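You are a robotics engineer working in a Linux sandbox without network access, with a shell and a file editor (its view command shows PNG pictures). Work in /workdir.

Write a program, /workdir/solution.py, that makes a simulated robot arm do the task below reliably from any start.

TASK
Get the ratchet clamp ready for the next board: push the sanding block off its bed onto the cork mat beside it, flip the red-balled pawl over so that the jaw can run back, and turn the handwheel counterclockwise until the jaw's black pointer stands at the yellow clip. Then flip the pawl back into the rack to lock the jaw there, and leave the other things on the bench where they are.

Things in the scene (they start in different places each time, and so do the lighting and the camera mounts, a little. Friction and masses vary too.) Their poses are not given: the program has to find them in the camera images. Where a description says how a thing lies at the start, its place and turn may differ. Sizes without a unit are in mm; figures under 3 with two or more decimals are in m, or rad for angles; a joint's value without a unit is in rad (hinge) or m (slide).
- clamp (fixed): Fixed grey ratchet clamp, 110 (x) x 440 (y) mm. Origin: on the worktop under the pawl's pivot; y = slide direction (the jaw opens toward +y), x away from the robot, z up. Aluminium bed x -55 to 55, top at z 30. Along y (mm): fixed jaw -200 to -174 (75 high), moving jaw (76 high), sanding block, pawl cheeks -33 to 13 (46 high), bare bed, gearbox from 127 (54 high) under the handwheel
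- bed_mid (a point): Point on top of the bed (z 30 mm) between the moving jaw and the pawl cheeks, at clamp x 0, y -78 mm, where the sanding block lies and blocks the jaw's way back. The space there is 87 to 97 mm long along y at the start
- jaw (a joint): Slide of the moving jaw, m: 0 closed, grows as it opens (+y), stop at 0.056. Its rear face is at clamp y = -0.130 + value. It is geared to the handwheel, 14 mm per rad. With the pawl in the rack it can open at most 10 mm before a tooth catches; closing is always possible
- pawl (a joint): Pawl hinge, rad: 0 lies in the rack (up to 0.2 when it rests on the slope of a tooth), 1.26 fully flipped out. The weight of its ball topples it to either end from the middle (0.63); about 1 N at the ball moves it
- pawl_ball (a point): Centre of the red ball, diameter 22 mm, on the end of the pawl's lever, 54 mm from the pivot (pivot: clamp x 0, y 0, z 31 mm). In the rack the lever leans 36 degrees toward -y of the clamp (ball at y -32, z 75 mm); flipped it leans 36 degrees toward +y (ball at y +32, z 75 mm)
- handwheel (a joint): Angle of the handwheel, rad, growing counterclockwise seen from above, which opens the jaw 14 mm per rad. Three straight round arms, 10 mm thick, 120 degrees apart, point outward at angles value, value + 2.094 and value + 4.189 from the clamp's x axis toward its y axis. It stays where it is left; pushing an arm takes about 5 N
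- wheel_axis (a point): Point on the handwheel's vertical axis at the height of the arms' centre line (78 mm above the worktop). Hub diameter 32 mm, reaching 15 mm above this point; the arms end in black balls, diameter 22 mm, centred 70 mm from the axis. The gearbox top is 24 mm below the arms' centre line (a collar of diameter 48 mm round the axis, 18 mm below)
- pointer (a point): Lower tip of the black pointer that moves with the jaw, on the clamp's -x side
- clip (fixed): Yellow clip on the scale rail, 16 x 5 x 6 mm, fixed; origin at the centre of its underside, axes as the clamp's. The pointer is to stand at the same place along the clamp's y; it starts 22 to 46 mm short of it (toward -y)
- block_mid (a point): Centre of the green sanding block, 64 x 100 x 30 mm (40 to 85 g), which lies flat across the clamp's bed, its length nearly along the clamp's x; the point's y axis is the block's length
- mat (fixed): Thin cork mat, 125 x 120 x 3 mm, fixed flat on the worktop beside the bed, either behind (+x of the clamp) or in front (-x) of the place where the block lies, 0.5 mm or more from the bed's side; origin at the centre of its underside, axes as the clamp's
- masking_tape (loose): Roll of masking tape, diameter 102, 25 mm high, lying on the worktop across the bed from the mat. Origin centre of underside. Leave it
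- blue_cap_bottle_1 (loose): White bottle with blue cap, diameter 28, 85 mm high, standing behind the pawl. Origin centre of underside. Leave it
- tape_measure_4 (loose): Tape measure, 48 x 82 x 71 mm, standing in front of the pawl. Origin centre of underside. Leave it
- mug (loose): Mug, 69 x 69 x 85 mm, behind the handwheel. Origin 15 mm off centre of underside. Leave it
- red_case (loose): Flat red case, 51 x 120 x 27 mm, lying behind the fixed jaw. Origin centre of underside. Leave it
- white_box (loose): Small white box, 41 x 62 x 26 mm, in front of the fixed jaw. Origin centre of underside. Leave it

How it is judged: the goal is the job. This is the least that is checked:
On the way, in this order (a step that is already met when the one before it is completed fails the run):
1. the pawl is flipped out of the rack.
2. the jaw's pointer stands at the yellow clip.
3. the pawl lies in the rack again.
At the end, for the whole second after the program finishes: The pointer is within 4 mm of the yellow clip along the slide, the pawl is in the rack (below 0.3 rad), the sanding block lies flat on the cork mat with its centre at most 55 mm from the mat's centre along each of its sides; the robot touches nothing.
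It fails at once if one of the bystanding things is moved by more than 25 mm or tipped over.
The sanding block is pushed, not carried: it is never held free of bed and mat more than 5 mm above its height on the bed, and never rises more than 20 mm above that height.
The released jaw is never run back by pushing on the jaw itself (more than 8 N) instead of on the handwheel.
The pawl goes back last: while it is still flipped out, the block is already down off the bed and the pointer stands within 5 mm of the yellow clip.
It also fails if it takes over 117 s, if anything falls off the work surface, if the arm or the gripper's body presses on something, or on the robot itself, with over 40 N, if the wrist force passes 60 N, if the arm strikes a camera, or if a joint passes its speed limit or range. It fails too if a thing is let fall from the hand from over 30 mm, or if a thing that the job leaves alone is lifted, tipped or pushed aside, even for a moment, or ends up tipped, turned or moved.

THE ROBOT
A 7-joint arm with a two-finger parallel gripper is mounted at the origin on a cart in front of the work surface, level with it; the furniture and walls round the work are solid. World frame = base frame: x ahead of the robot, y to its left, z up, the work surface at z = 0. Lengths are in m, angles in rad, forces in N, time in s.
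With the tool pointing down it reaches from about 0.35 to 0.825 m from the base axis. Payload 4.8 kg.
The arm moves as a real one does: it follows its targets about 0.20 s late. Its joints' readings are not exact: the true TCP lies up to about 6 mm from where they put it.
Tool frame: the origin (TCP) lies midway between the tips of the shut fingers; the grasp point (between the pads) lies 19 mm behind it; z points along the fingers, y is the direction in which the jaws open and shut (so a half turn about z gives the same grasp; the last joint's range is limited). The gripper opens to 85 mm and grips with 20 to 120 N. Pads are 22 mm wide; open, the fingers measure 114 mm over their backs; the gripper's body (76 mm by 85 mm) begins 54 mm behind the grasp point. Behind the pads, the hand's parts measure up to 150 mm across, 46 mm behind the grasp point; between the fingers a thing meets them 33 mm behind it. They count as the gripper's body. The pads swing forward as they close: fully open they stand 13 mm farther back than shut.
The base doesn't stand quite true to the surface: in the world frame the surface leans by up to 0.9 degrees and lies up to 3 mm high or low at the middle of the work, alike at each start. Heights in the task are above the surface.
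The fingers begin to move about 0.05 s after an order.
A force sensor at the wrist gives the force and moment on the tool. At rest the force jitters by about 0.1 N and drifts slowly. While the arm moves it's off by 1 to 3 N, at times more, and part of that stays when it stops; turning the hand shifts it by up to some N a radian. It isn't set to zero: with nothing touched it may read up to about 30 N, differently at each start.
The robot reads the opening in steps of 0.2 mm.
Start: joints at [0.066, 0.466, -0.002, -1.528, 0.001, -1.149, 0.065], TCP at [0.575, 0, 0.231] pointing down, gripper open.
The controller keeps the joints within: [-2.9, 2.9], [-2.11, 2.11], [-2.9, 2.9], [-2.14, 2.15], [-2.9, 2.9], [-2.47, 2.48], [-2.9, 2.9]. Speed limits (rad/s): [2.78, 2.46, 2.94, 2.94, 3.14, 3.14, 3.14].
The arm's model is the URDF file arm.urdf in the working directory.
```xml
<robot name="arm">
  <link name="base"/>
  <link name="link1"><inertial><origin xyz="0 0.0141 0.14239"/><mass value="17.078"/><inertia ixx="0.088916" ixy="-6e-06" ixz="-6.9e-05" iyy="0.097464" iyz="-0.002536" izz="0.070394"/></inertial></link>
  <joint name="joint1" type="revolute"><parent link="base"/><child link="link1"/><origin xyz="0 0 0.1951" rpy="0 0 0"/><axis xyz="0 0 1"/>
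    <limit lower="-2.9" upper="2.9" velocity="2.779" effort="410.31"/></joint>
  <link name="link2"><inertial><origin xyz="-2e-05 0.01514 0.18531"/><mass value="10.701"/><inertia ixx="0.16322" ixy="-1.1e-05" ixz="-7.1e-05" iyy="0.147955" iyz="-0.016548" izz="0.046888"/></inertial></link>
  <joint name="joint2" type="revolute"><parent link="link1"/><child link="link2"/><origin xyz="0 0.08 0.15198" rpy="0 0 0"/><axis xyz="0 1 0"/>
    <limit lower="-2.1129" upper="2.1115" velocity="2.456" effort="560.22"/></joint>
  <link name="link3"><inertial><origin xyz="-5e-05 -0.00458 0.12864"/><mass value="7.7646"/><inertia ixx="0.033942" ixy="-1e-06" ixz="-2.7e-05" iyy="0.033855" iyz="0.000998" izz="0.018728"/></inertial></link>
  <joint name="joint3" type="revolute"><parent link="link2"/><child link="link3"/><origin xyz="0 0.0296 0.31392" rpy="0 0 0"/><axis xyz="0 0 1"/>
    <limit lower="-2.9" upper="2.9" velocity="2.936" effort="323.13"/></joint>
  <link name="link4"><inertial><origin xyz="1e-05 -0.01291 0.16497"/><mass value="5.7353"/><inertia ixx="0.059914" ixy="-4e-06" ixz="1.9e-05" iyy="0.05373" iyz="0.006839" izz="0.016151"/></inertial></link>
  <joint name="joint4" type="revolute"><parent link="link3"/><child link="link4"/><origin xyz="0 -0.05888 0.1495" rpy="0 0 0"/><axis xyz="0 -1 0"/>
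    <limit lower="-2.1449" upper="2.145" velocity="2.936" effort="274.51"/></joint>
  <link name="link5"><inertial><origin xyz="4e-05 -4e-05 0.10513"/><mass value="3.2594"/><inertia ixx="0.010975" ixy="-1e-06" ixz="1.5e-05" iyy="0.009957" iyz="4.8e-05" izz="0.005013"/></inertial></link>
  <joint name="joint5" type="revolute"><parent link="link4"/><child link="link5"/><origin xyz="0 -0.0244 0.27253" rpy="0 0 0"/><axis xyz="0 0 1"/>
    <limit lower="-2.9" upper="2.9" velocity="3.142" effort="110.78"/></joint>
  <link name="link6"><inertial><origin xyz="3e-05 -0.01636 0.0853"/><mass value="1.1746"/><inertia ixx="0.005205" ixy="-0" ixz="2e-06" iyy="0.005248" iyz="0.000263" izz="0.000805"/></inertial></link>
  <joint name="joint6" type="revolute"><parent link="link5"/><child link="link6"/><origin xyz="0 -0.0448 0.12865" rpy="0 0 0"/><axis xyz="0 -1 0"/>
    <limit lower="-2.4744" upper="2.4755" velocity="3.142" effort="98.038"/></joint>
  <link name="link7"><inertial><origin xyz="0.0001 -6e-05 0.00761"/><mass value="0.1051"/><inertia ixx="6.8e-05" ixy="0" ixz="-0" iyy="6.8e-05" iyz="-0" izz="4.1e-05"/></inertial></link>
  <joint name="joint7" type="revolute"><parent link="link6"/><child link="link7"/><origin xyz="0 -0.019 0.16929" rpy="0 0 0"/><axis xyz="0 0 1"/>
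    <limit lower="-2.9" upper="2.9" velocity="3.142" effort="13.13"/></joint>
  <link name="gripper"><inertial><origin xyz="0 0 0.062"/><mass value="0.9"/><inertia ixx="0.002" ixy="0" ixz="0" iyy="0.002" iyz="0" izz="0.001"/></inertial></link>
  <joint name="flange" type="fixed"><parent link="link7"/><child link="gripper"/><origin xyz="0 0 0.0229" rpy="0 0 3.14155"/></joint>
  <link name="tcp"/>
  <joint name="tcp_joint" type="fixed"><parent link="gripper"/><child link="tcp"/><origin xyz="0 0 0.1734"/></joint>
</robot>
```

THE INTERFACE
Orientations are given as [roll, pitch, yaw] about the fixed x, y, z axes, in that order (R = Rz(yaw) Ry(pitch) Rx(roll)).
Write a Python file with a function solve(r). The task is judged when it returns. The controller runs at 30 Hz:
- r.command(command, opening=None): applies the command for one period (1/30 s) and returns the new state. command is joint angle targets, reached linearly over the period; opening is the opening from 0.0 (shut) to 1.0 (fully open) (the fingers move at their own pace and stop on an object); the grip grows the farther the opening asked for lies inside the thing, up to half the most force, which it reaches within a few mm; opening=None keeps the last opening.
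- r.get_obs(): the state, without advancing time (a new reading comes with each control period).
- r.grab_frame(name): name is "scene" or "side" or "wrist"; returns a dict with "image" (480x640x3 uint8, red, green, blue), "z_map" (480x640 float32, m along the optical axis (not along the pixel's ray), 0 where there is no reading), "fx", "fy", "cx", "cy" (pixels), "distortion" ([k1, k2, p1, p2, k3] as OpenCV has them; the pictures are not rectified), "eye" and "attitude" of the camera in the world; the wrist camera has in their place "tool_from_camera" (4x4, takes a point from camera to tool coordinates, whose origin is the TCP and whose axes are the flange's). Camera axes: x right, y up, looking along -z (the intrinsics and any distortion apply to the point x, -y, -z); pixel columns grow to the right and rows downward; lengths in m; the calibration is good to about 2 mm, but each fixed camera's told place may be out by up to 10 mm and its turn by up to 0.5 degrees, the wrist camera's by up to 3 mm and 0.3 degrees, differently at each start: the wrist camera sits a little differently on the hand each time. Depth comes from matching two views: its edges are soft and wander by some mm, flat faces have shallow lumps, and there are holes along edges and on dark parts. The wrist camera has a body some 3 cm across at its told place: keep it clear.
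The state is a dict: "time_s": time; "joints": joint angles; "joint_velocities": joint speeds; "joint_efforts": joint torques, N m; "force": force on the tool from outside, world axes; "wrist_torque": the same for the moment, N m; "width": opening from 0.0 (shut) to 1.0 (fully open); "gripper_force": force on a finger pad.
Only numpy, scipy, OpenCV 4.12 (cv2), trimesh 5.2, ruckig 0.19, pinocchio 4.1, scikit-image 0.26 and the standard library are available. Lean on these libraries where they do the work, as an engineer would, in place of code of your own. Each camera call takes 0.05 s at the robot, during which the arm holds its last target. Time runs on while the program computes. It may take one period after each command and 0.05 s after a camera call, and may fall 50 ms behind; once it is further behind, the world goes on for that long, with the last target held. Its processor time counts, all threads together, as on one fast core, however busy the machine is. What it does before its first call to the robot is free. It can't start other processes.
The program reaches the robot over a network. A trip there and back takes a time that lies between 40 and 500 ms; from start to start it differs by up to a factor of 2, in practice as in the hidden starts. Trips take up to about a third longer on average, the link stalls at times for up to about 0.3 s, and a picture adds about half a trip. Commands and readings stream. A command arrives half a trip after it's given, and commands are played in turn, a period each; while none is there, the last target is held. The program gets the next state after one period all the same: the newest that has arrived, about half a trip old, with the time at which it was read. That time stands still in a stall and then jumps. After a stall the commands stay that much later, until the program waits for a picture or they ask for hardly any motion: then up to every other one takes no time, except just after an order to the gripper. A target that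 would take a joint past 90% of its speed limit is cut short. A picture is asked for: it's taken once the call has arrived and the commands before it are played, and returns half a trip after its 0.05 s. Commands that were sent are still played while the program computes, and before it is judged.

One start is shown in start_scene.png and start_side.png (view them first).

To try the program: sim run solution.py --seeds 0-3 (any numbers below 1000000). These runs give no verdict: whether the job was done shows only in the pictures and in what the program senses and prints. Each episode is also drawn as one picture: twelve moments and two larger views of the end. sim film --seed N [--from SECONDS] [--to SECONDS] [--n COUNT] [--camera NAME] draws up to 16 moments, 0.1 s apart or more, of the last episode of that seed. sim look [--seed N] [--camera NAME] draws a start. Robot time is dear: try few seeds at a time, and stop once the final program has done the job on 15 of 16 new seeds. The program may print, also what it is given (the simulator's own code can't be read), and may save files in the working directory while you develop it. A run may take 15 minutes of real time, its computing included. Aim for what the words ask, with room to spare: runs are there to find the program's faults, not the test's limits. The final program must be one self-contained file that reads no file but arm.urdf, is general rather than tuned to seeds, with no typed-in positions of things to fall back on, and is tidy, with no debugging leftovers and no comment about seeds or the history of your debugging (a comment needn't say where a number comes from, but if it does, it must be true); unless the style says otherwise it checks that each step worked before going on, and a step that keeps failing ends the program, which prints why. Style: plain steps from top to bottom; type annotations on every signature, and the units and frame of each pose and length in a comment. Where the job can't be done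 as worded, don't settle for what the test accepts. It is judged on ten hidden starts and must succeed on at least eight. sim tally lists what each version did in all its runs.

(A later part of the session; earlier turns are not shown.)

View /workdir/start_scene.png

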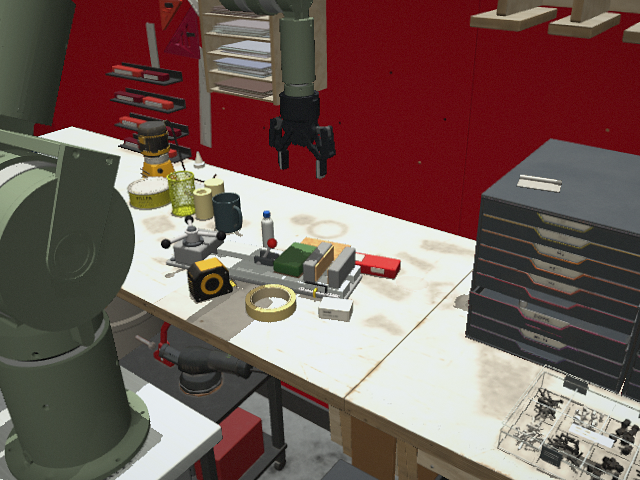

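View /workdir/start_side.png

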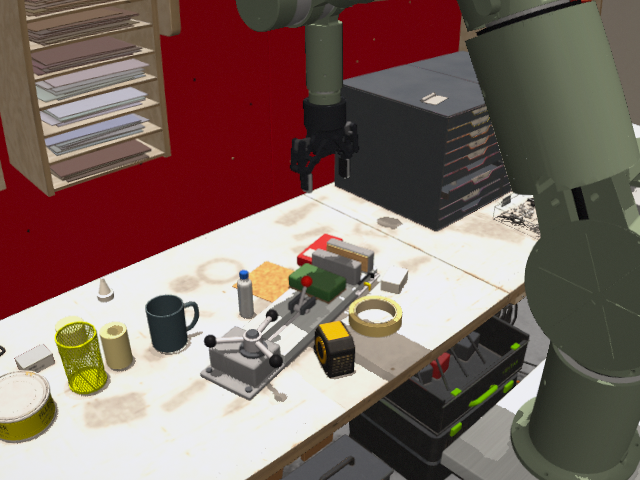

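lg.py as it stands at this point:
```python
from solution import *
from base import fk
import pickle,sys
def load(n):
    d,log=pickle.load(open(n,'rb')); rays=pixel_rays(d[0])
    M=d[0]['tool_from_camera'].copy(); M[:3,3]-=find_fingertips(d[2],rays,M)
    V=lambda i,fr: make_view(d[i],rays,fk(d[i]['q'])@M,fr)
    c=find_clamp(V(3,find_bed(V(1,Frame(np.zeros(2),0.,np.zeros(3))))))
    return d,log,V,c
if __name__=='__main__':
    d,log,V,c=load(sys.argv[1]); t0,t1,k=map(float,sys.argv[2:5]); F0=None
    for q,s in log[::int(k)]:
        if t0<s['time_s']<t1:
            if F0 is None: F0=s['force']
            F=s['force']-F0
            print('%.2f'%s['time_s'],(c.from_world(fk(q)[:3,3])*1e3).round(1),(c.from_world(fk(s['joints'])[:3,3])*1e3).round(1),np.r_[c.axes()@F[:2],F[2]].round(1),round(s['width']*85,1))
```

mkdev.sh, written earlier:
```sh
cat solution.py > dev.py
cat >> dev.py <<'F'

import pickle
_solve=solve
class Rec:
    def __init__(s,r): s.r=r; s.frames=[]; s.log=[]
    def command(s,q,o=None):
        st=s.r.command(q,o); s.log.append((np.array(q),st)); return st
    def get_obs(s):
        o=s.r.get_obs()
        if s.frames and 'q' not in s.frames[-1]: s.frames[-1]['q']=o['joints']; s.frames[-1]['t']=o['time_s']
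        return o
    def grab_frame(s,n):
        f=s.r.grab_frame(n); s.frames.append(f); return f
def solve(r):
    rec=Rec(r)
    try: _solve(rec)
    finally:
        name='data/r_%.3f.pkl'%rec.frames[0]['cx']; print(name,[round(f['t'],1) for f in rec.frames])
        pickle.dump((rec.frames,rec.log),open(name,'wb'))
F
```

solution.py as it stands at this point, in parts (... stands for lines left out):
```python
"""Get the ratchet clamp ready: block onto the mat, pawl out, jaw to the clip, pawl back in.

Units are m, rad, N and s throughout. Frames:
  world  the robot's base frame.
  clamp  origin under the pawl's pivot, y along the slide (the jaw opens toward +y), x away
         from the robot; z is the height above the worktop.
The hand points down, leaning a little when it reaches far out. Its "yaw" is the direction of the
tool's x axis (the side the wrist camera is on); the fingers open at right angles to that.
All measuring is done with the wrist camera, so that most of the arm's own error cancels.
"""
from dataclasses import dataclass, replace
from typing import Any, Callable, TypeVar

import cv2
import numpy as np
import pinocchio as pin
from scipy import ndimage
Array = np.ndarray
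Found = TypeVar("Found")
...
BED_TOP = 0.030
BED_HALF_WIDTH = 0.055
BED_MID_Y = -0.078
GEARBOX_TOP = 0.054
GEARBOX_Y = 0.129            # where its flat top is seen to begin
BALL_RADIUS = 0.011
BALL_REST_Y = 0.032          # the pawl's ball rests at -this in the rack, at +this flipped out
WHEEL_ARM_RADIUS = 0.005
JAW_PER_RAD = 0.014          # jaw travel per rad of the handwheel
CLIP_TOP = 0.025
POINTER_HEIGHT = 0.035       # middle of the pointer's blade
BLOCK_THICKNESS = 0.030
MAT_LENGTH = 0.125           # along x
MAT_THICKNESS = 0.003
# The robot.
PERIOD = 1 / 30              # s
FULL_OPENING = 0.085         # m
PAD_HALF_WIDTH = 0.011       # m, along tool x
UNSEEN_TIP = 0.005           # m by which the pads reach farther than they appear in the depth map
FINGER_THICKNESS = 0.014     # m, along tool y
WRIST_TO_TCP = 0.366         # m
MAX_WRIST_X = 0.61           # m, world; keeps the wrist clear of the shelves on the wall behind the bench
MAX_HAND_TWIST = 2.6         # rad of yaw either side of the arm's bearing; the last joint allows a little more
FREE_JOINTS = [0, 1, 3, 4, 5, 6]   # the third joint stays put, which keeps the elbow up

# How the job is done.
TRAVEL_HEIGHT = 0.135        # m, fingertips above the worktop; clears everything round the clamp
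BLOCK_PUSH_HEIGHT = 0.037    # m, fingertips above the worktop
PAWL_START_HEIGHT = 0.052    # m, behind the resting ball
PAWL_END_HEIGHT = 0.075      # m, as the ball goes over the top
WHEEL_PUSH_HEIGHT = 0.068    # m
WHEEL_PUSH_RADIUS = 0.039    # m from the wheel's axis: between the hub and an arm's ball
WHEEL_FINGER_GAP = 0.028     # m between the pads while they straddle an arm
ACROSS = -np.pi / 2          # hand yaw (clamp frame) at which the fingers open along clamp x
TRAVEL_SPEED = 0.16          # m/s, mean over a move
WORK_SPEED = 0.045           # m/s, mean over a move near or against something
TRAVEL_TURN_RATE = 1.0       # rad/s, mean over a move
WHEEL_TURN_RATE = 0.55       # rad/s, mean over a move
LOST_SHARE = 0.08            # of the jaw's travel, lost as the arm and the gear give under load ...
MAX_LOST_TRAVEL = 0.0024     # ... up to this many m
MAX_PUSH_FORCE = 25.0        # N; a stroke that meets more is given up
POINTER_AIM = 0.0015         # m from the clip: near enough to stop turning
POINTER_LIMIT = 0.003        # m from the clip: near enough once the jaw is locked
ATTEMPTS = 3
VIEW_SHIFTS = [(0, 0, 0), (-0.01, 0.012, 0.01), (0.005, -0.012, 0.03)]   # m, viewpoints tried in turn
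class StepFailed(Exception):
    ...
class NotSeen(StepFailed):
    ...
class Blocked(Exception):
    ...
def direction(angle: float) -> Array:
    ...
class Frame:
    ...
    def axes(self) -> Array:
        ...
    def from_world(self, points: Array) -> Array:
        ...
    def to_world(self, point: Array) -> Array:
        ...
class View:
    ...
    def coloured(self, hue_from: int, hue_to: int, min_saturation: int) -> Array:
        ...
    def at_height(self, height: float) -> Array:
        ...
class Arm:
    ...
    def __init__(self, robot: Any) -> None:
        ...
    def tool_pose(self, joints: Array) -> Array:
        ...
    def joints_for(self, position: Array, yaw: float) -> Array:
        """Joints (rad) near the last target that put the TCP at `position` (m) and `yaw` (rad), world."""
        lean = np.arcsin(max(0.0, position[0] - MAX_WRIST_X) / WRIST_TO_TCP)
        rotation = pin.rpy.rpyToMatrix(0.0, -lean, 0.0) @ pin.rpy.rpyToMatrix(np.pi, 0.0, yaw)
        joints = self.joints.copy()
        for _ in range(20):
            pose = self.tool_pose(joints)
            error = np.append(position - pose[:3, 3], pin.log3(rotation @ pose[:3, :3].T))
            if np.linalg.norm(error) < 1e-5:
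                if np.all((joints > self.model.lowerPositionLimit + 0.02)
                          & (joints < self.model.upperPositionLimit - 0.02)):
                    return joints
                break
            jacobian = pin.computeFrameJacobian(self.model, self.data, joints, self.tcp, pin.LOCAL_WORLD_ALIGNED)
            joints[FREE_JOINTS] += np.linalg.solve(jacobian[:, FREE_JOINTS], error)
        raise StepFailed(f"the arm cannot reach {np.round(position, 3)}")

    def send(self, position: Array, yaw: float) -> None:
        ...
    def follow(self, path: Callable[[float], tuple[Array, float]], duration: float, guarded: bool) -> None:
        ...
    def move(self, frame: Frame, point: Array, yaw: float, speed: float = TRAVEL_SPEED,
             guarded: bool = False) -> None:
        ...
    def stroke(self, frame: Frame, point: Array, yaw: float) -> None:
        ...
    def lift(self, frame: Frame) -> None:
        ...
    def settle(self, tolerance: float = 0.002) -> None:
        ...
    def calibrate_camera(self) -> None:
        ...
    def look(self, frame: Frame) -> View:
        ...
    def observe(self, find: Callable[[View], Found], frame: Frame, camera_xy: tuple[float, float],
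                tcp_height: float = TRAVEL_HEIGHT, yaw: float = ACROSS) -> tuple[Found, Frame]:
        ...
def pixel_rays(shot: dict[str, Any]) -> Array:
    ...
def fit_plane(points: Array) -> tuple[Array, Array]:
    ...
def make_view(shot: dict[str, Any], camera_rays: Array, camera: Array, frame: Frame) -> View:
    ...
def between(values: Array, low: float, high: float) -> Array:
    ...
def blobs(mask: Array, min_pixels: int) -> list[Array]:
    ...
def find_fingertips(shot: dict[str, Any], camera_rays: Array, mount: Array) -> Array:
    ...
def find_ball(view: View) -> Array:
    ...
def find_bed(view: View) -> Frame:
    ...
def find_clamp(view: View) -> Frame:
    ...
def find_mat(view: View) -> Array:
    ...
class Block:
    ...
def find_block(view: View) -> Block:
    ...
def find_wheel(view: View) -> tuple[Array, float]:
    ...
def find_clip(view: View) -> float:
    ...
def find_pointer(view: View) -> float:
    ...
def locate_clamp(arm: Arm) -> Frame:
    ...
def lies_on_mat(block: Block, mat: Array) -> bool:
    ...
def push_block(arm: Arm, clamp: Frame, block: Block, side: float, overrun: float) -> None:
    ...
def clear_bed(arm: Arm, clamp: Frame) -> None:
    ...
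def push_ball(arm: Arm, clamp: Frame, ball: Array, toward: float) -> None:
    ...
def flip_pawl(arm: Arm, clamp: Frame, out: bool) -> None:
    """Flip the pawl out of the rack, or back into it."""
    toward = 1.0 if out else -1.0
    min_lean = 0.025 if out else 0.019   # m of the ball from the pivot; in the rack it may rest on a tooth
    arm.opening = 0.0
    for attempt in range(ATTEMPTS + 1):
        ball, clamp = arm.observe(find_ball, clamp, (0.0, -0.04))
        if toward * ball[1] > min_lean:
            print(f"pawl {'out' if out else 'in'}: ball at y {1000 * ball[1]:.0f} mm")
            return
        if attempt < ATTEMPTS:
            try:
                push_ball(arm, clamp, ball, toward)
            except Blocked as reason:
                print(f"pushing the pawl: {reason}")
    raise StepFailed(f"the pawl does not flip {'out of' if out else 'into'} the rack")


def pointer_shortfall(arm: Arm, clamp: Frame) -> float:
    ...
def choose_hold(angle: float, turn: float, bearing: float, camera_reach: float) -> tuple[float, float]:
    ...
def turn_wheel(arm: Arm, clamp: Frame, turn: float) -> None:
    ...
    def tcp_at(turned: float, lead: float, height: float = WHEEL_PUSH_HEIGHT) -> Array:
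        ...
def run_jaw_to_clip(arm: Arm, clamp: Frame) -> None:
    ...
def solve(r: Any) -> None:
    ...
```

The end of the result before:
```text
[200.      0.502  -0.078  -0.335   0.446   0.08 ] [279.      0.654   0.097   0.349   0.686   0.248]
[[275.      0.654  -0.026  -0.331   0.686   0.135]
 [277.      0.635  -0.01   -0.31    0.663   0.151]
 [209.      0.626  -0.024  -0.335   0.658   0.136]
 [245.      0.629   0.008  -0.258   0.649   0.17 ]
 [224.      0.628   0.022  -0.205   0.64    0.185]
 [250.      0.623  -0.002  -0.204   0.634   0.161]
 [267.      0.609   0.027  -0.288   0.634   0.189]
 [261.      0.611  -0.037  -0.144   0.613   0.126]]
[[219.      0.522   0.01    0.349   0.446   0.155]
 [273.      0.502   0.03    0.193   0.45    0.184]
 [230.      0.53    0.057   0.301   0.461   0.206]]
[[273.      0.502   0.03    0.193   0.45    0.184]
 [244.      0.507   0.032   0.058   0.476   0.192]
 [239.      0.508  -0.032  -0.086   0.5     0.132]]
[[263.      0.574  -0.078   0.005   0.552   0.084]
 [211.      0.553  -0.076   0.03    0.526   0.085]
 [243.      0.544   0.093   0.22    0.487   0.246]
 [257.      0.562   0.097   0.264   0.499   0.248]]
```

```bash
cd /workdir; python - <<'E'
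s=open('solution.py').read()
def rep(a,b):
    global s
    assert s.count(a)==1,a
    s=s.replace(a,b)
rep("MAX_WRIST_X =","MIN_WRIST_X = 0.44           # m, world; keeps the elbow off its limit\nMAX_WRIST_X =")
rep("np.arcsin(max(0.0, position[0] - MAX_WRIST_X) / WRIST_TO_TCP)","np.arcsin((position[0] - np.clip(position[0], MIN_WRIST_X, MAX_WRIST_X)) / WRIST_TO_TCP)")
rep("leaning a little when it reaches far out. Its \"yaw\" is the direction of the\ntool's x axis","leaning a little when it works far out or close in. Its \"yaw\" is the\ndirection of the tool's x axis")
rep("(the side the wrist camera is on); the fingers open at right angles to that.","(the wrist camera's side); the fingers open at right angles to that.")
open('solution.py','w').write(s)
E
rm data/r_*; sh mkdev.sh; for s in 100 275 267 273 219 257; do sim run dev.py --seeds $s | grep -v ' run$'; done
python - <<'E'
from lg import *
import glob
for n in sorted(glob.glob('data/r_*')):
    d,log,V,c=load(n); T=np.array([s['time_s'] for q,s in log]); F=np.array([s['force'] for q,s in log]); P=np.array([c.from_world(fk(s['joints'])[:3,3]) for q,s in log]); out=[]
    for a,b in zip(d[4:],d[5:]):
        m=(T>a['t'])&(T<b['t'])&(P[:,2]<.1)
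        if m.any(): out.append('F%.1f z%.1f'%(np.linalg.norm(F[m]-F[m][0],axis=1).max(),P[m,2].min()*1e3))
    cam=np.array([(fk(s['joints'])@d[0]['tool_from_camera'])[:3,3] for q,s in log])
    print(n,c.origin.round(3),round(c.yaw,2),out, 'q7',np.round([min(q[6] for q,s in log),max(q[6] for q,s in log)],2),'q4',round(min(q[3] for q,s in log),2),'cam',cam[cam[:,0].argmax()].round(3))
E
```

```text
seed 100: ran (63.8 s, 0.97 s of it while the program computed)
  peaks (forces smoothed over 0.04 s; joint_speed as a share of its limit): {'wrist_N': 9.41, 'joint_speed': 0.46}
  printed:
    block [10.  7.] mm from the mat's centre, top 30 mm high, tilt 0.1 deg
    pawl out: ball at y 30 mm
    pointer 35.6 mm short of the clip
    pointer 0.2 mm short of the clip
    pawl in: ball at y -29 mm
    pointer 0.3 mm short of the clip
    done: the block is on the mat and the jaw is locked at the clip
    data/r_7390.pkl [0.2, 1.3, 2.6, 4.4, 7.2, 17.6, 19.7, 28.7, 31.0, 33.9, 48.8, 50.7, 59.9, 62.2]
seed 100 drawn, picture: /workdir/pics/film_28_100.png
seed 275: ran (64.14 s, 0.78 s of it while the program computed)
  peaks (forces smoothed over 0.04 s; joint_speed as a share of its limit): {'wrist_N': 9.49, 'joint_speed': 0.49}
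  printed:
    block [ 8. -1.] mm from the mat's centre, top 30 mm high, tilt 0.1 deg
    pawl out: ball at y 29 mm
    pointer 32.6 mm short of the clip
    pointer -0.4 mm short of the clip
    pawl in: ball at y -34 mm
    pointer 0.2 mm short of the clip
    done: the block is on the mat and the jaw is locked at the clip
    data/r_4999.pkl [0.3, 1.3, 2.6, 4.3, 7.2, 18.0, 19.6, 28.6, 30.8, 33.7, 48.7, 51.2, 60.4, 62.6]
seed 275 drawn, picture: /workdir/pics/film_29_275.png
seed 267: ran (62.64 s, 0.82 s of it while the program computed)
  peaks (forces smoothed over 0.04 s; joint_speed as a share of its limit): {'wrist_N': 10.23, 'joint_speed': 0.45}
  printed:
    block [-8.  0.] mm from the mat's centre, top 30 mm high, tilt 0.1 deg
    pawl out: ball at y 29 mm
    pointer 38.9 mm short of the clip
    pointer 0.1 mm short of the clip
    pawl in: ball at y -33 mm
    pointer 0.3 mm short of the clip
    done: the block is on the mat and the jaw is locked at the clip
    data/r_60176.pkl [0.2, 1.2, 2.4, 4.2, 7.0, 17.3, 18.9, 28.5, 30.5, 33.3, 48.5, 50.3, 59.2, 61.2]
seed 267 drawn, picture: /workdir/pics/film_30_267.png
seed 273: ran (63.41 s, 0.72 s of it while the program computed)
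  peaks (forces smoothed over 0.04 s; joint_speed as a share of its limit): {'wrist_N': 8.43, 'joint_speed': 0.47}
  printed:
    block [-12.  -0.] mm from the mat's centre, top 30 mm high, tilt 0.0 deg
    pawl out: ball at y 28 mm
    pointer 39.4 mm short of the clip
    pointer -0.7 mm short of the clip
    pawl in: ball at y -32 mm
    pointer -0.8 mm short of the clip
    done: the block is on the mat and the jaw is locked at the clip
    data/r_9897.pkl [0.2, 1.2, 2.4, 5.1, 8.0, 18.5, 20.1, 29.3, 31.1, 33.9, 49.3, 51.2, 60.1, 61.9]
seed 273 drawn, picture: /workdir/pics/film_31_273.png
seed 219: ran (64.92 s, 0.72 s of it while the program computed)
  peaks (forces smoothed over 0.04 s; joint_speed as a share of its limit): {'wrist_N': 7.44, 'joint_speed': 0.49}
  printed:
    block [-11.  -3.] mm from the mat's centre, top 30 mm high, tilt 0.2 deg
    pawl out: ball at y 31 mm
    pointer 33.8 mm short of the clip
    pointer 1.1 mm short of the clip
    pawl in: ball at y -31 mm
    pointer 1.8 mm short of the clip
    done: the block is on the mat and the jaw is locked at the clip
    data/r_96428.pkl [0.2, 1.3, 2.6, 5.0, 7.8, 18.5, 20.7, 30.3, 32.1, 35.1, 50.1, 52.2, 61.4, 63.4]
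seed 219 drawn, picture: /workdir/pics/film_32_219.png
seed 257: ran (65.33 s, 0.9 s of it while the program computed)
  peaks (forces smoothed over 0.04 s; joint_speed as a share of its limit): {'wrist_N': 8.41, 'joint_speed': 0.42}
  printed:
    block [ 8. -2.] mm from the mat's centre, top 30 mm high, tilt 0.2 deg
    pawl out: ball at y 31 mm
    pointer 30.3 mm short of the clip
    pointer 0.2 mm short of the clip
    pawl in: ball at y -32 mm
    pointer 0.7 mm short of the clip
    done: the block is on the mat and the jaw is locked at the clip
    data/r_989.pkl [0.3, 1.5, 2.9, 5.2, 8.1, 18.8, 20.5, 30.8, 32.8, 35.6, 49.9, 51.9, 61.8, 63.8]
seed 257 drawn, picture: /workdir/pics/film_33_257.png
data/r_4999.pkl [ 0.654 -0.027] -0.27 ['F2.0 z37.5', 'F1.5 z49.7', 'F10.0 z63.1', 'F1.8 z47.6'] q7 [-1.59  2.27] q4 -1.69 cam [0.718 0.046 0.287]
data/r_60176.pkl [0.607 0.03 ] -0.29 ['F1.6 z37.6', 'F1.9 z47.9', 'F12.0 z62.9', 'F2.1 z49.8'] q7 [-1.48  2.32] q4 -1.89 cam [0.687 0.131 0.278]
data/r_7390.pkl [ 0.657 -0.007] -0.28 ['F2.8 z37.1', 'F1.5 z48.9', 'F9.7 z63.8', 'F2.6 z47.0'] q7 [-1.35  2.32] q4 -1.69 cam [0.719 0.073 0.286]
data/r_96428.pkl [0.526 0.01 ] 0.29 ['F2.3 z36.1', 'F1.7 z46.3', 'F10.3 z63.7', 'F1.8 z47.2'] q7 [-2.05  1.78] q4 -2.02 cam [ 0.655 -0.021  0.374]
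data/r_989.pkl [0.563 0.105] 0.26 ['F1.9 z36.4', 'F2.6 z46.2', 'F8.9 z64.3', 'F1.7 z46.0'] q7 [-1.44  1.92] q4 -1.86 cam [ 0.655 -0.021  0.374]
data/r_9897.pkl [0.503 0.033] 0.22 ['F1.2 z36.1', 'F1.8 z47.0', 'F11.2 z64.1', 'F1.6 z47.5'] q7 [-1.96  1.9 ] q4 -2.05 cam [ 0.655 -0.021  0.374]
```

```bash
cd /workdir; python - <<'E'
s=open('solution.py').read()
def rep(a,b):
    global s
    assert s.count(a)==1,a
    s=s.replace(a,b)
rep("    min_lean = 0.025 if out else 0.019   # m of the ball from the pivot; in the rack it may rest on a tooth\n","")
rep("> min_lean","> BALL_TOPPLED_Y")
rep("WHEEL_ARM_RADIUS =","BALL_TOPPLED_Y = 0.019       # beyond this the pawl is at one of its ends (it may rest on a tooth)\nWHEEL_ARM_RADIUS =")
open('solution.py','w').write(s)
E
sed -n '/--- the steps/,$p' solution.py; awk 'length>120' solution.py; head -12 solution.py; sim run solution.py --seeds 5000-5003
```

View /workdir/pics/film_28_100.png

```text
# ---------------------------------------------------------------- the steps

def locate_clamp(arm: Arm) -> Frame:
    """Find the clamp roughly from the start pose, then closely from above its middle."""
    world = Frame(np.zeros(2), 0.0, np.zeros(3))
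    camera = arm.tool_pose(arm.joints) @ arm.camera_mount
    rough, _ = arm.observe(find_bed, world, tuple(camera[:2, 3]), arm.position[2], arm.yaw)
    arm.calibrate_camera()
    return arm.observe(find_clamp, rough, (0.01, 0.04), tcp_height=0.2, yaw=0.0)[0]


def lies_on_mat(block: Block, mat: Array) -> bool:
    """Whether the block lies flat and well inside the mat, whose centre (x, y in m, clamp frame) is `mat`."""
    return bool(block.tilt < 0.04 and block.centre[2] < MAT_THICKNESS + BLOCK_THICKNESS + 0.003
                and np.abs(block.centre[:2] - mat).max() < 0.045)


def push_block(arm: Arm, clamp: Frame, block: Block, side: float, overrun: float) -> None:
    """Push the block toward `side` (+1 or -1 along clamp x) until the TCP is `overrun` (m) past the bed."""
    rear_x = block.x_range[0] if side > 0 else block.x_range[1]
    start = np.array([rear_x - side * (FINGER_THICKNESS + 0.012), block.centre[1]])
    end = np.array([side * (BED_HALF_WIDTH + overrun), BED_MID_Y])
    start[1] = np.clip(start[1], BED_MID_Y - 0.01, BED_MID_Y + 0.01)   # clear of the jaw and the pawl
    arm.move(clamp, np.append(start, TRAVEL_HEIGHT), ACROSS)
    arm.settle()
    arm.stroke(clamp, np.append(start, BLOCK_PUSH_HEIGHT + 0.005), ACROSS)   # the hand dips as it sets off
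    arm.stroke(clamp, np.append(end, BLOCK_PUSH_HEIGHT), ACROSS)
    arm.stroke(clamp, np.append(end - [side * 0.008, 0], BLOCK_PUSH_HEIGHT + 0.004), ACROSS)


def clear_bed(arm: Arm, clamp: Frame) -> None:
    """Push the sanding block off the bed until it lies flat on the mat."""
    arm.opening = 0.0
    viewpoint = (0.0, BED_MID_Y - 0.025)
    (mat, block), clamp = arm.observe(lambda view: (find_mat(view), find_block(view)), clamp, viewpoint)
    for attempt in range(ATTEMPTS):
        try:
            push_block(arm, clamp, block, np.sign(mat[0]), overrun=0.012 + 0.008 * attempt)
        except Blocked as reason:
            print(f"pushing the block: {reason}")
        block, clamp = arm.observe(find_block, clamp, viewpoint)
        print(f"block {np.round(1000 * (block.centre[:2] - mat))} mm from the mat's centre, "
              f"top {1000 * block.centre[2]:.0f} mm high, tilt {np.degrees(block.tilt):.1f} deg")
        if lies_on_mat(block, mat):
            return
    raise StepFailed("the block does not come to lie flat on the mat")


def push_ball(arm: Arm, clamp: Frame, ball: Array, toward: float) -> None:
    """Push the pawl's ball (centre in m, clamp frame) over the top, `toward` +1 or -1 along clamp y.

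    The fingers come down beside the ball and step in behind it, since the handwheel can leave
    little room there. They rise as they start to push: on a level push their friction would
    hold the ball down and jam the lever.
    """
    reach = BALL_RADIUS + PAD_HALF_WIDTH
    x, behind_y = ball[0], ball[1] - toward * (reach + 0.006)
    arm.move(clamp, np.array([x + 0.028, behind_y, TRAVEL_HEIGHT]), ACROSS)
    arm.settle()
    arm.stroke(clamp, np.array([x + 0.028, behind_y, PAWL_START_HEIGHT]), ACROSS)
    arm.stroke(clamp, np.array([x, behind_y, PAWL_START_HEIGHT]), ACROSS)
    arm.settle()
    arm.move(clamp, np.array([x, behind_y + toward * 0.017, PAWL_END_HEIGHT]), ACROSS, WORK_SPEED / 2, guarded=True)
    arm.stroke(clamp, np.array([x, toward * (BALL_REST_Y / 2 - reach), PAWL_END_HEIGHT]), ACROSS)


def flip_pawl(arm: Arm, clamp: Frame, out: bool) -> None:
    """Flip the pawl out of the rack, or back into it."""
    toward = 1.0 if out else -1.0
    arm.opening = 0.0
    for attempt in range(ATTEMPTS + 1):
        ball, clamp = arm.observe(find_ball, clamp, (0.0, -0.04))
        if toward * ball[1] > BALL_TOPPLED_Y:
            print(f"pawl {'out' if out else 'in'}: ball at y {1000 * ball[1]:.0f} mm")
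            return
        if attempt < ATTEMPTS:
            try:
                push_ball(arm, clamp, ball, toward)
            except Blocked as reason:
                print(f"pushing the pawl: {reason}")
    raise StepFailed(f"the pawl does not flip {'out of' if out else 'into'} the rack")


def pointer_shortfall(arm: Arm, clamp: Frame) -> float:
    """How far the pointer stands short of the clip (m along clamp y)."""
    shortfall, _ = arm.observe(lambda view: find_clip(view) - find_pointer(view), clamp, (-0.072, -0.155))
    print(f"pointer {1000 * shortfall:.1f} mm short of the clip")
    return shortfall


def choose_hold(angle: float, turn: float, bearing: float, camera_reach: float) -> tuple[float, float]:
    """Direction of the wheel's arm to take, and the hand's yaw on it, for a `turn` (all rad, clamp frame).

    `angle` is the direction of any arm, `bearing` that from the robot's base to the wheel, and the
    camera stands `camera_reach` (m) out from the hand. Of the holds that the last joint can carry
    through the turn, it is the one that keeps fingers and camera nearest the robot, away from the wall.
    """
    holds = []
    for sixths in range(-4, 5):   # three arms and two ways round give a hold every 60 degrees
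        yaws = angle + sixths * np.pi / 3 + np.linspace(0, turn, 9)
        if np.abs(yaws - bearing).max() < MAX_HAND_TWIST:
            angles = yaws + sixths * np.pi
            finger_x = WHEEL_PUSH_RADIUS * np.cos(angles)
            camera_x = (finger_x + camera_reach * np.cos(yaws))[[0, -1]]   # it is high up only at the ends
            holds.append((max(finger_x.max(), camera_x.max()), angles[0], yaws[0]))
    if not holds:
        raise StepFailed(f"the hand cannot turn the handwheel by {turn:.1f} rad")
    return min(holds)[1:]


def turn_wheel(arm: Arm, clamp: Frame, turn: float) -> None:
    """Straddle one arm of the handwheel and lead it round by `turn` (rad, counterclockwise)."""
    arm.opening = WHEEL_FINGER_GAP / FULL_OPENING
    (axis, angle), clamp = arm.observe(find_wheel, clamp, (-0.02, GEARBOX_Y))
    axis_x, axis_y, _ = clamp.to_world(np.append(axis, 0))
    angle, yaw = choose_hold(angle, turn, np.arctan2(axis_y, axis_x) - clamp.yaw, arm.camera_mount[0, 3])

    def tcp_at(turned: float, lead: float, height: float = WHEEL_PUSH_HEIGHT) -> Array:
        """TCP (m, clamp frame) `lead` m ahead of the arm once that has `turned` (rad)."""
        outward, ahead = direction(angle + turned), direction(angle + turned + np.pi / 2)
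        return np.append(axis + WHEEL_PUSH_RADIUS * outward + lead * ahead, height)

    touching = np.sign(turn) * (WHEEL_FINGER_GAP / 2 - WHEEL_ARM_RADIUS)   # lead with one pad on the arm
    arm.move(clamp, tcp_at(0, 0, TRAVEL_HEIGHT), yaw)
    arm.settle()
    arm.stroke(clamp, tcp_at(0, 0), yaw)
    arm.follow(lambda s: (clamp.to_world(tcp_at(s * turn, touching * min(1.0, 4 * s))), clamp.yaw + yaw + s * turn),
               max(1.2, abs(turn) / WHEEL_TURN_RATE), guarded=True)
    arm.settle(tolerance=0.02)
    arm.stroke(clamp, tcp_at(turn, 0), yaw + turn)


def run_jaw_to_clip(arm: Arm, clamp: Frame) -> None:
    """Turn the handwheel until the pointer stands at the clip."""
    shortfall = pointer_shortfall(arm, clamp)
    for _ in range(ATTEMPTS):
        travel = shortfall + np.clip(LOST_SHARE * shortfall, -MAX_LOST_TRAVEL, MAX_LOST_TRAVEL)
        try:
            turn_wheel(arm, clamp, travel / JAW_PER_RAD)
        except Blocked as reason:
            print(f"turning the handwheel: {reason}")
        shortfall = pointer_shortfall(arm, clamp)
        if abs(shortfall) < POINTER_AIM:
            return
    if abs(shortfall) > POINTER_LIMIT:
        raise StepFailed("the pointer does not come to stand at the clip")


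def solve(r: Any) -> None:
    """Do the job on the robot `r`; stop and say why if a step keeps failing."""
    arm = Arm(r)
    try:
        clamp = locate_clamp(arm)
        clear_bed(arm, clamp)
        flip_pawl(arm, clamp, out=True)
        run_jaw_to_clip(arm, clamp)
        flip_pawl(arm, clamp, out=False)
        if abs(pointer_shortfall(arm, clamp)) > POINTER_LIMIT:
            raise StepFailed("the jaw moved off the clip while it was being locked")
        print("done: the block is on the mat and the jaw is locked at the clip")
    except StepFailed as reason:
        print(f"stopped: {reason}")
"""Get the ratchet clamp ready: block onto the mat, pawl out, jaw to the clip, pawl back in.

Units are m, rad, N and s throughout. Frames:
  world  the robot's base frame.
  clamp  origin under the pawl's pivot, y along the slide (the jaw opens toward +y), x away
         from the robot; z is the height above the worktop.
The hand points down, leaning a little when it works far out or close in. Its "yaw" is the
direction of the tool's x axis (the wrist camera's side); the fingers open at right angles to that.
All measuring is done with the wrist camera, so that most of the arm's own error cancels.
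"""
from dataclasses import dataclass, replace
from typing import Any, Callable, TypeVar
seed 5000: ran (66.2 s, 0.47 s of it while the program computed)
  peaks (forces smoothed over 0.04 s; joint_speed as a share of its limit): {'wrist_N': 7.99, 'joint_speed': 0.44}
  printed:
    block [-9. -5.] mm from the mat's centre, top 30 mm high, tilt 0.2 deg
    pawl out: ball at y 30 mm
    pointer 31.4 mm short of the clip
    pointer 0.7 mm short of the clip
    pawl in: ball at y -27 mm
    pointer 1.1 mm short of the clip
    done: the block is on the mat and the jaw is locked at the clip
seed 5001: ran (66.97 s, 0.57 s of it while the program computed)
  peaks (forces smoothed over 0.04 s; joint_speed as a share of its limit): {'wrist_N': 8.47, 'joint_speed': 0.43}
  printed:
    block [  9. -10.] mm from the mat's centre, top 30 mm high, tilt 0.1 deg
    pawl out: ball at y 31 mm
    pointer 34.3 mm short of the clip
    pointer -0.8 mm short of the clip
    pawl in: ball at y -29 mm
    pointer -0.9 mm short of the clip
    done: the block is on the mat and the jaw is locked at the clip
seed 5002: ran (65.24 s, 0.68 s of it while the program computed)
  peaks (forces smoothed over 0.04 s; joint_speed as a share of its limit): {'wrist_N': 8.25, 'joint_speed': 0.43}
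  printed:
    block [11.  7.] mm from the mat's centre, top 30 mm high, tilt 0.1 deg
    pawl out: ball at y 30 mm
    pointer 27.4 mm short of the clip
    pointer -0.2 mm short of the clip
    pawl in: ball at y -34 mm
    pointer -0.2 mm short of the clip
    done: the block is on the mat and the jaw is locked at the clip
seed 5003: ran (61.54 s, 0.57 s of it while the program computed)
  peaks (forces smoothed over 0.04 s; joint_speed as a share of its limit): {'wrist_N': 7.58, 'joint_speed': 0.46}
  printed:
    block [-7. -0.] mm from the mat's centre, top 30 mm high, tilt 0.2 deg
    pawl out: ball at y 31 mm
    pointer 27.9 mm short of the clip
    pointer 0.5 mm short of the clip
    pawl in: ball at y -33 mm
    pointer 0.4 mm short of the clip
    done: the block is on the mat and the jaw is locked at the clip
seed 5000 drawn, picture: /workdir/pics/film_37_5000.png
seed 5001 drawn, picture: /workdir/pics/film_37_5001.png
seed 5002 drawn, picture: /workdir/pics/film_37_5002.png
seed 5003 drawn, picture: /workdir/pics/film_37_5003.png
4 run
```

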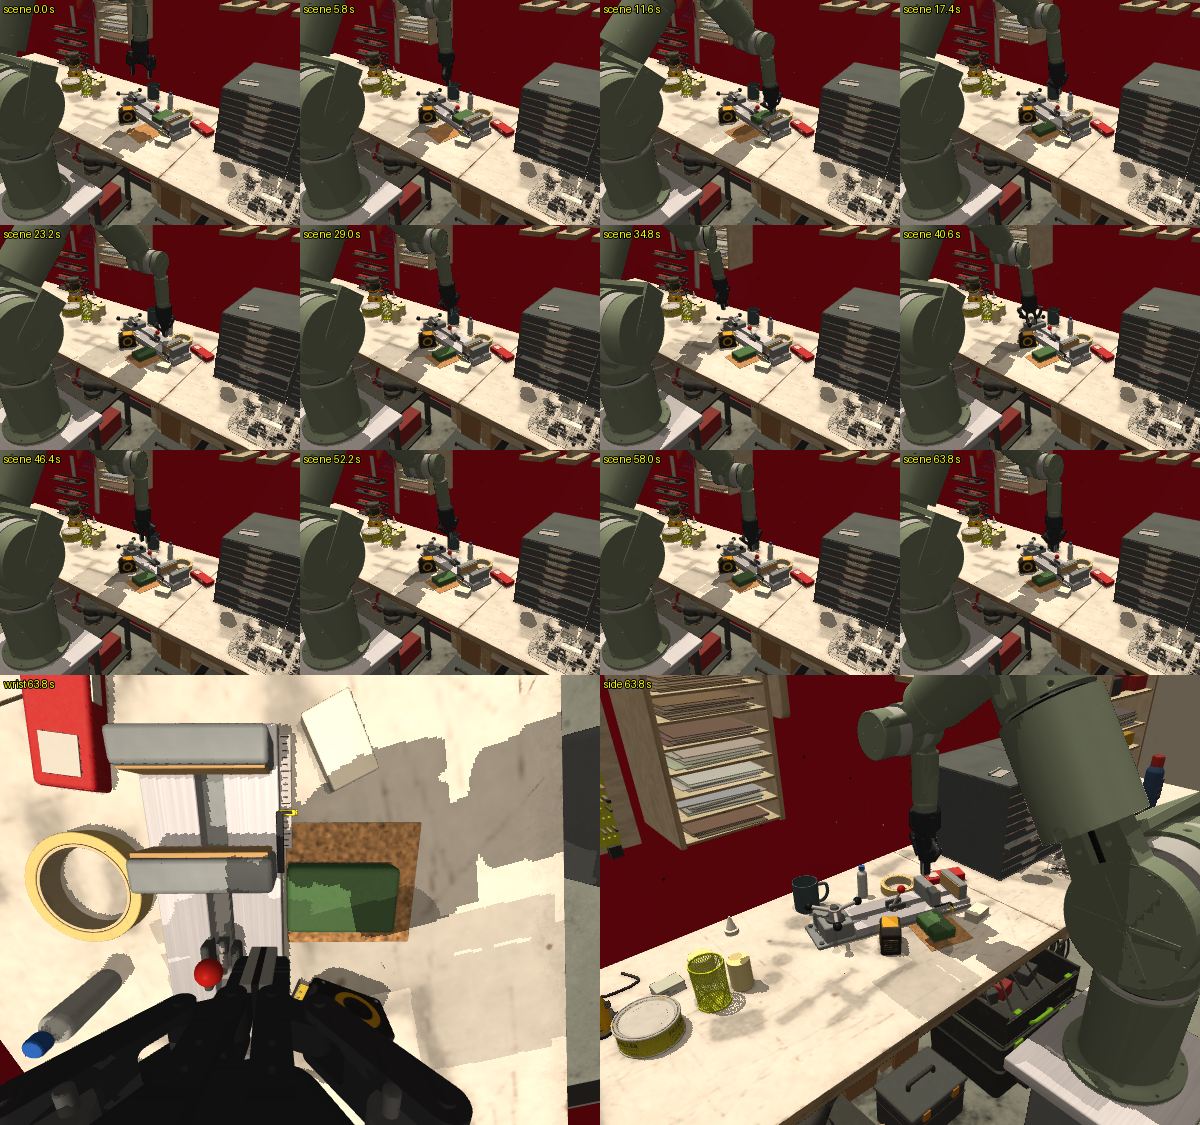

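```bash
cd /workdir; for r in 5004-5007 5008-5011 5012-5015; do sim run solution.py --seeds $r | grep -v -e drawn -e printed; done; python - <<'E'
import cv2,glob,numpy as np
im=[cv2.imread(glob.glob(f'pics/film_*_{s}.png')[0])[675:,:600] for s in range(5000,5016)]
im=[cv2.resize(i[:360,:480],None,fx=1,fy=1) for i in im]
cv2.imwrite('m.png',np.vstack([np.hstack(im[i*4:i*4+4]) for i in range(4)]))
E
sim tally
```

View /workdir/m.png

```text
seed 5004: ran (64.68 s, 0.38 s of it while the program computed)
  peaks (forces smoothed over 0.04 s; joint_speed as a share of its limit): {'wrist_N': 8.21, 'joint_speed': 0.44}
    block [11.  5.] mm from the mat's centre, top 30 mm high, tilt 0.1 deg
    pawl out: ball at y 30 mm
    pointer 33.7 mm short of the clip
    pointer -0.9 mm short of the clip
    pawl in: ball at y -27 mm
    pointer -0.8 mm short of the clip
    done: the block is on the mat and the jaw is locked at the clip
seed 5005: ran (64.65 s, 0.5 s of it while the program computed)
  peaks (forces smoothed over 0.04 s; joint_speed as a share of its limit): {'wrist_N': 7.1, 'joint_speed': 0.45}
    block [-7. -2.] mm from the mat's centre, top 30 mm high, tilt 0.2 deg
    pawl out: ball at y 29 mm
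    pointer 28.8 mm short of the clip
    pointer 0.6 mm short of the clip
    pawl in: ball at y -28 mm
    pointer 0.3 mm short of the clip
    done: the block is on the mat and the jaw is locked at the clip
seed 5006: ran (67.6 s, 0.63 s of it while the program computed)
  peaks (forces smoothed over 0.04 s; joint_speed as a share of its limit): {'wrist_N': 7.68, 'joint_speed': 0.47}
    block [9. 1.] mm from the mat's centre, top 30 mm high, tilt 0.0 deg
    pawl out: ball at y 31 mm
    pointer 36.5 mm short of the clip
    pointer 0.4 mm short of the clip
    pawl in: ball at y -30 mm
    pointer 0.3 mm short of the clip
    done: the block is on the mat and the jaw is locked at the clip
seed 5007: ran (63.12 s, 0.69 s of it while the program computed)
  peaks (forces smoothed over 0.04 s; joint_speed as a share of its limit): {'wrist_N': 8.27, 'joint_speed': 0.46}
    block [10. -6.] mm from the mat's centre, top 30 mm high, tilt 0.2 deg
    pawl out: ball at y 30 mm
    pointer 22.6 mm short of the clip
    pointer 0.0 mm short of the clip
    pawl in: ball at y -32 mm
    pointer -0.0 mm short of the clip
    done: the block is on the mat and the jaw is locked at the clip
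4 run
seed 5008: ran (62.68 s, 0.62 s of it while the program computed)
  peaks (forces smoothed over 0.04 s; joint_speed as a share of its limit): {'wrist_N': 7.35, 'joint_speed': 0.44}
    block [-6. -1.] mm from the mat's centre, top 30 mm high, tilt 0.1 deg
    pawl out: ball at y 31 mm
    pointer 27.6 mm short of the clip
    pointer 0.8 mm short of the clip
    pawl in: ball at y -33 mm
    pointer 1.0 mm short of the clip
    done: the block is on the mat and the jaw is locked at the clip
seed 5009: ran (61.57 s, 0.71 s of it while the program computed)
  peaks (forces smoothed over 0.04 s; joint_speed as a share of its limit): {'wrist_N': 8.01, 'joint_speed': 0.46}
    block [ 8. 10.] mm from the mat's centre, top 30 mm high, tilt 0.1 deg
    pawl out: ball at y 31 mm
    pointer 24.2 mm short of the clip
    pointer 0.2 mm short of the clip
    pawl in: ball at y -32 mm
    pointer 0.1 mm short of the clip
    done: the block is on the mat and the jaw is locked at the clip
seed 5010: ran (61.17 s, 0.65 s of it while the program computed)
  peaks (forces smoothed over 0.04 s; joint_speed as a share of its limit): {'wrist_N': 7.35, 'joint_speed': 0.46}
    block [-13.  -4.] mm from the mat's centre, top 30 mm high, tilt 0.3 deg
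    pawl out: ball at y 31 mm
    pointer 28.9 mm short of the clip
    pointer -0.1 mm short of the clip
    pawl in: ball at y -27 mm
    pointer -1.1 mm short of the clip
    done: the block is on the mat and the jaw is locked at the clip
seed 5011: ran (62.17 s, 0.71 s of it while the program computed)
  peaks (forces smoothed over 0.04 s; joint_speed as a share of its limit): {'wrist_N': 8.24, 'joint_speed': 0.46}
    block [13. -4.] mm from the mat's centre, top 30 mm high, tilt 0.2 deg
    pawl out: ball at y 31 mm
    pointer 30.4 mm short of the clip
    pointer 0.8 mm short of the clip
    pawl in: ball at y -33 mm
    pointer 0.8 mm short of the clip
    done: the block is on the mat and the jaw is locked at the clip
4 run
seed 5012: ran (67.41 s, 0.47 s of it while the program computed)
  peaks (forces smoothed over 0.04 s; joint_speed as a share of its limit): {'wrist_N': 8.36, 'joint_speed': 0.42}
    block [-12.   9.] mm from the mat's centre, top 30 mm high, tilt 0.1 deg
    pawl out: ball at y 31 mm
    pointer 34.3 mm short of the clip
    pointer -0.5 mm short of the clip
    pawl in: ball at y -27 mm
    pointer -0.1 mm short of the clip
    done: the block is on the mat and the jaw is locked at the clip
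seed 5013: ran (63.16 s, 0.57 s of it while the program computed)
  peaks (forces smoothed over 0.04 s; joint_speed as a share of its limit): {'wrist_N': 8.09, 'joint_speed': 0.41}
    block [-11.  -0.] mm from the mat's centre, top 30 mm high, tilt 0.2 deg
    pawl out: ball at y 30 mm
    pointer 32.2 mm short of the clip
    pointer 0.3 mm short of the clip
    pawl in: ball at y -33 mm
    pointer 0.1 mm short of the clip
    done: the block is on the mat and the jaw is locked at the clip
seed 5014: ran (64.46 s, 0.65 s of it while the program computed)
  peaks (forces smoothed over 0.04 s; joint_speed as a share of its limit): {'wrist_N': 7.97, 'joint_speed': 0.45}
    block [-12.  -4.] mm from the mat's centre, top 30 mm high, tilt 0.2 deg
    pawl out: ball at y 32 mm
    pointer 35.3 mm short of the clip
    pointer -0.2 mm short of the clip
    pawl in: ball at y -34 mm
    pointer -0.8 mm short of the clip
    done: the block is on the mat and the jaw is locked at the clip
seed 5015: ran (62.86 s, 0.54 s of it while the program computed)
  peaks (forces smoothed over 0.04 s; joint_speed as a share of its limit): {'wrist_N': 8.57, 'joint_speed': 0.44}
    block [11.  6.] mm from the mat's centre, top 30 mm high, tilt 0.1 deg
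    pawl out: ball at y 31 mm
    pointer 35.5 mm short of the clip
    pointer -0.2 mm short of the clip
    pawl in: ball at y -32 mm
    pointer -0.3 mm short of the clip
    done: the block is on the mat and the jaw is locked at the clip
4 run
version 1, probe0.py: 1 runs, on seeds 0; peak wrist force 0 N, highest fall 0 mm, largest shift of a thing to be left alone 0 mm
version 2, probe1.py: 2 runs, on seeds 0-1; peak wrist force 1 N, highest fall 0 mm, largest shift of a thing to be left alone 0 mm
version 3, dev.py: 2 runs, on seeds 0-1; peak wrist force 34 N, highest fall 3 mm, largest shift of a thing to be left alone 0 mm
version 4, dev.py: 2 runs, on seeds 1-2; peak wrist force 41 N, highest fall 3 mm, largest shift of a thing to be left alone 0 mm
version 5, touch.py: 3 runs, on seeds 2-4; peak wrist force 44 N, highest fall 0 mm, largest shift of a thing to be left alone 0 mm
version 6, dev.py: 4 runs, on seeds 2-5; peak wrist force 11 N, highest fall 4 mm, largest shift of a thing to be left alone 0 mm
version 7, dev.py: 4 runs, on seeds 7-10; peak wrist force 8 N, highest fall 4 mm, largest shift of a thing to be left alone 0 mm
version 8, solution.py: 8 runs, on seeds 100-107; peak wrist force 8 N, highest fall 5 mm, largest shift of a thing to be left alone 0 mm
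version 9, probe2.py: 1 runs, on seeds 100; peak wrist force 0 N, highest fall 0 mm, largest shift of a thing to be left alone 0 mm
version 10, dev.py: 6 runs, on seeds 100,219,257,267,273,275; peak wrist force 10 N, highest fall 5 mm, largest shift of a thing to be left alone 0 mm
version 11, solution.py as it stands: 16 runs, on seeds 5000-5015; peak wrist force 9 N, highest fall 6 mm, largest shift of a thing to be left alone 0 mm
```

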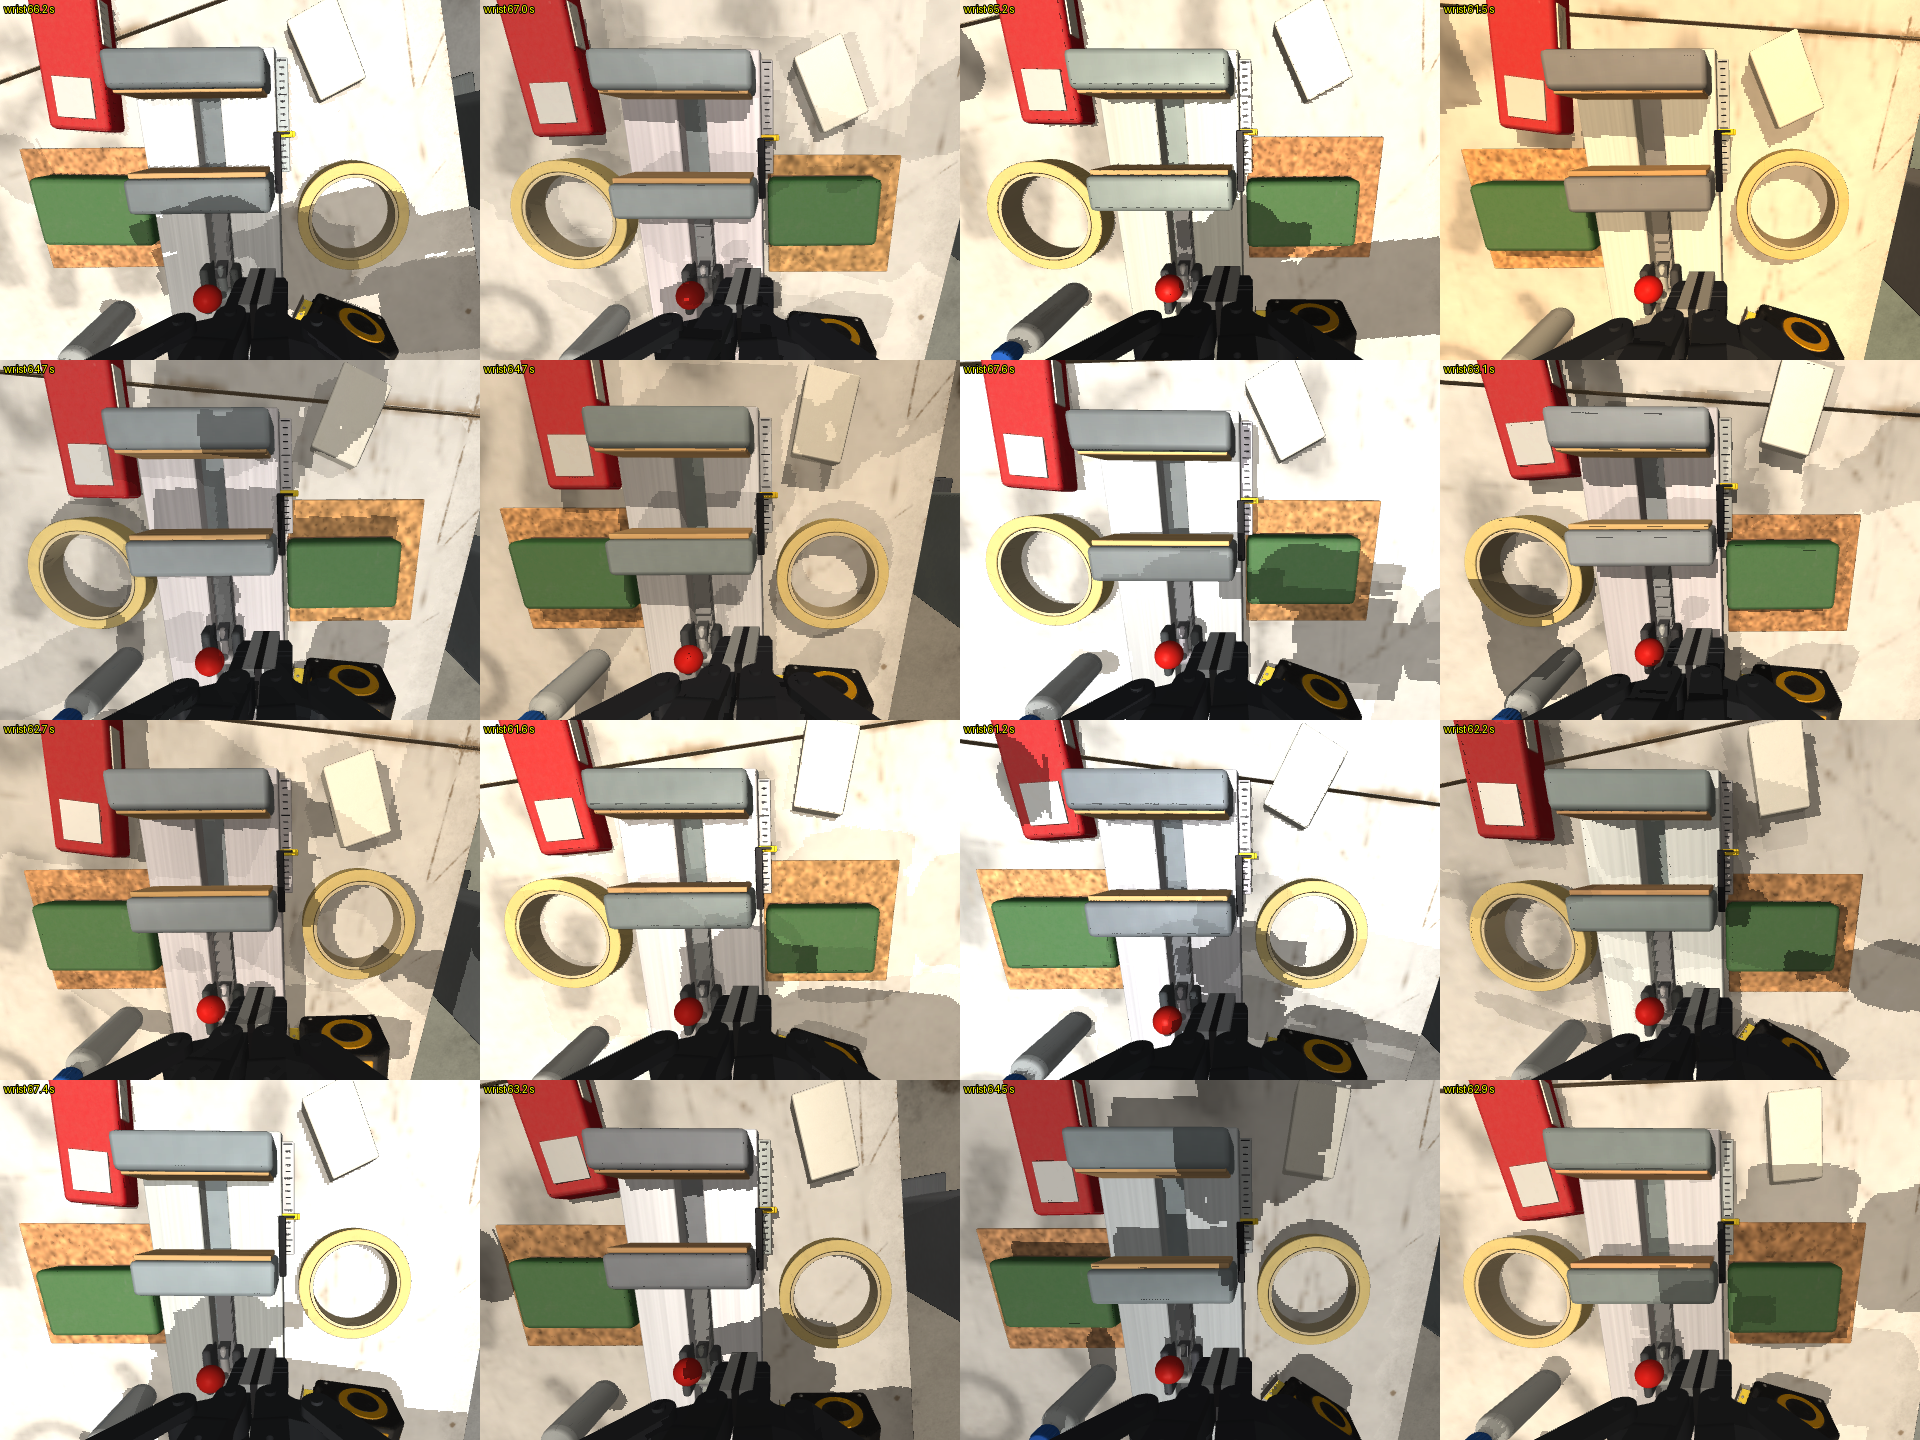

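```bash
cd /workdir; rm -rf an.py base.py dev.py lg.py mp.py off.py probe?.py touch.py mkdev.sh looks.txt m.png m0.png m1.png data __pycache__; ls
```

```text
arm.urdf
pics
solution.py
start_scene.png
start_side.png
```

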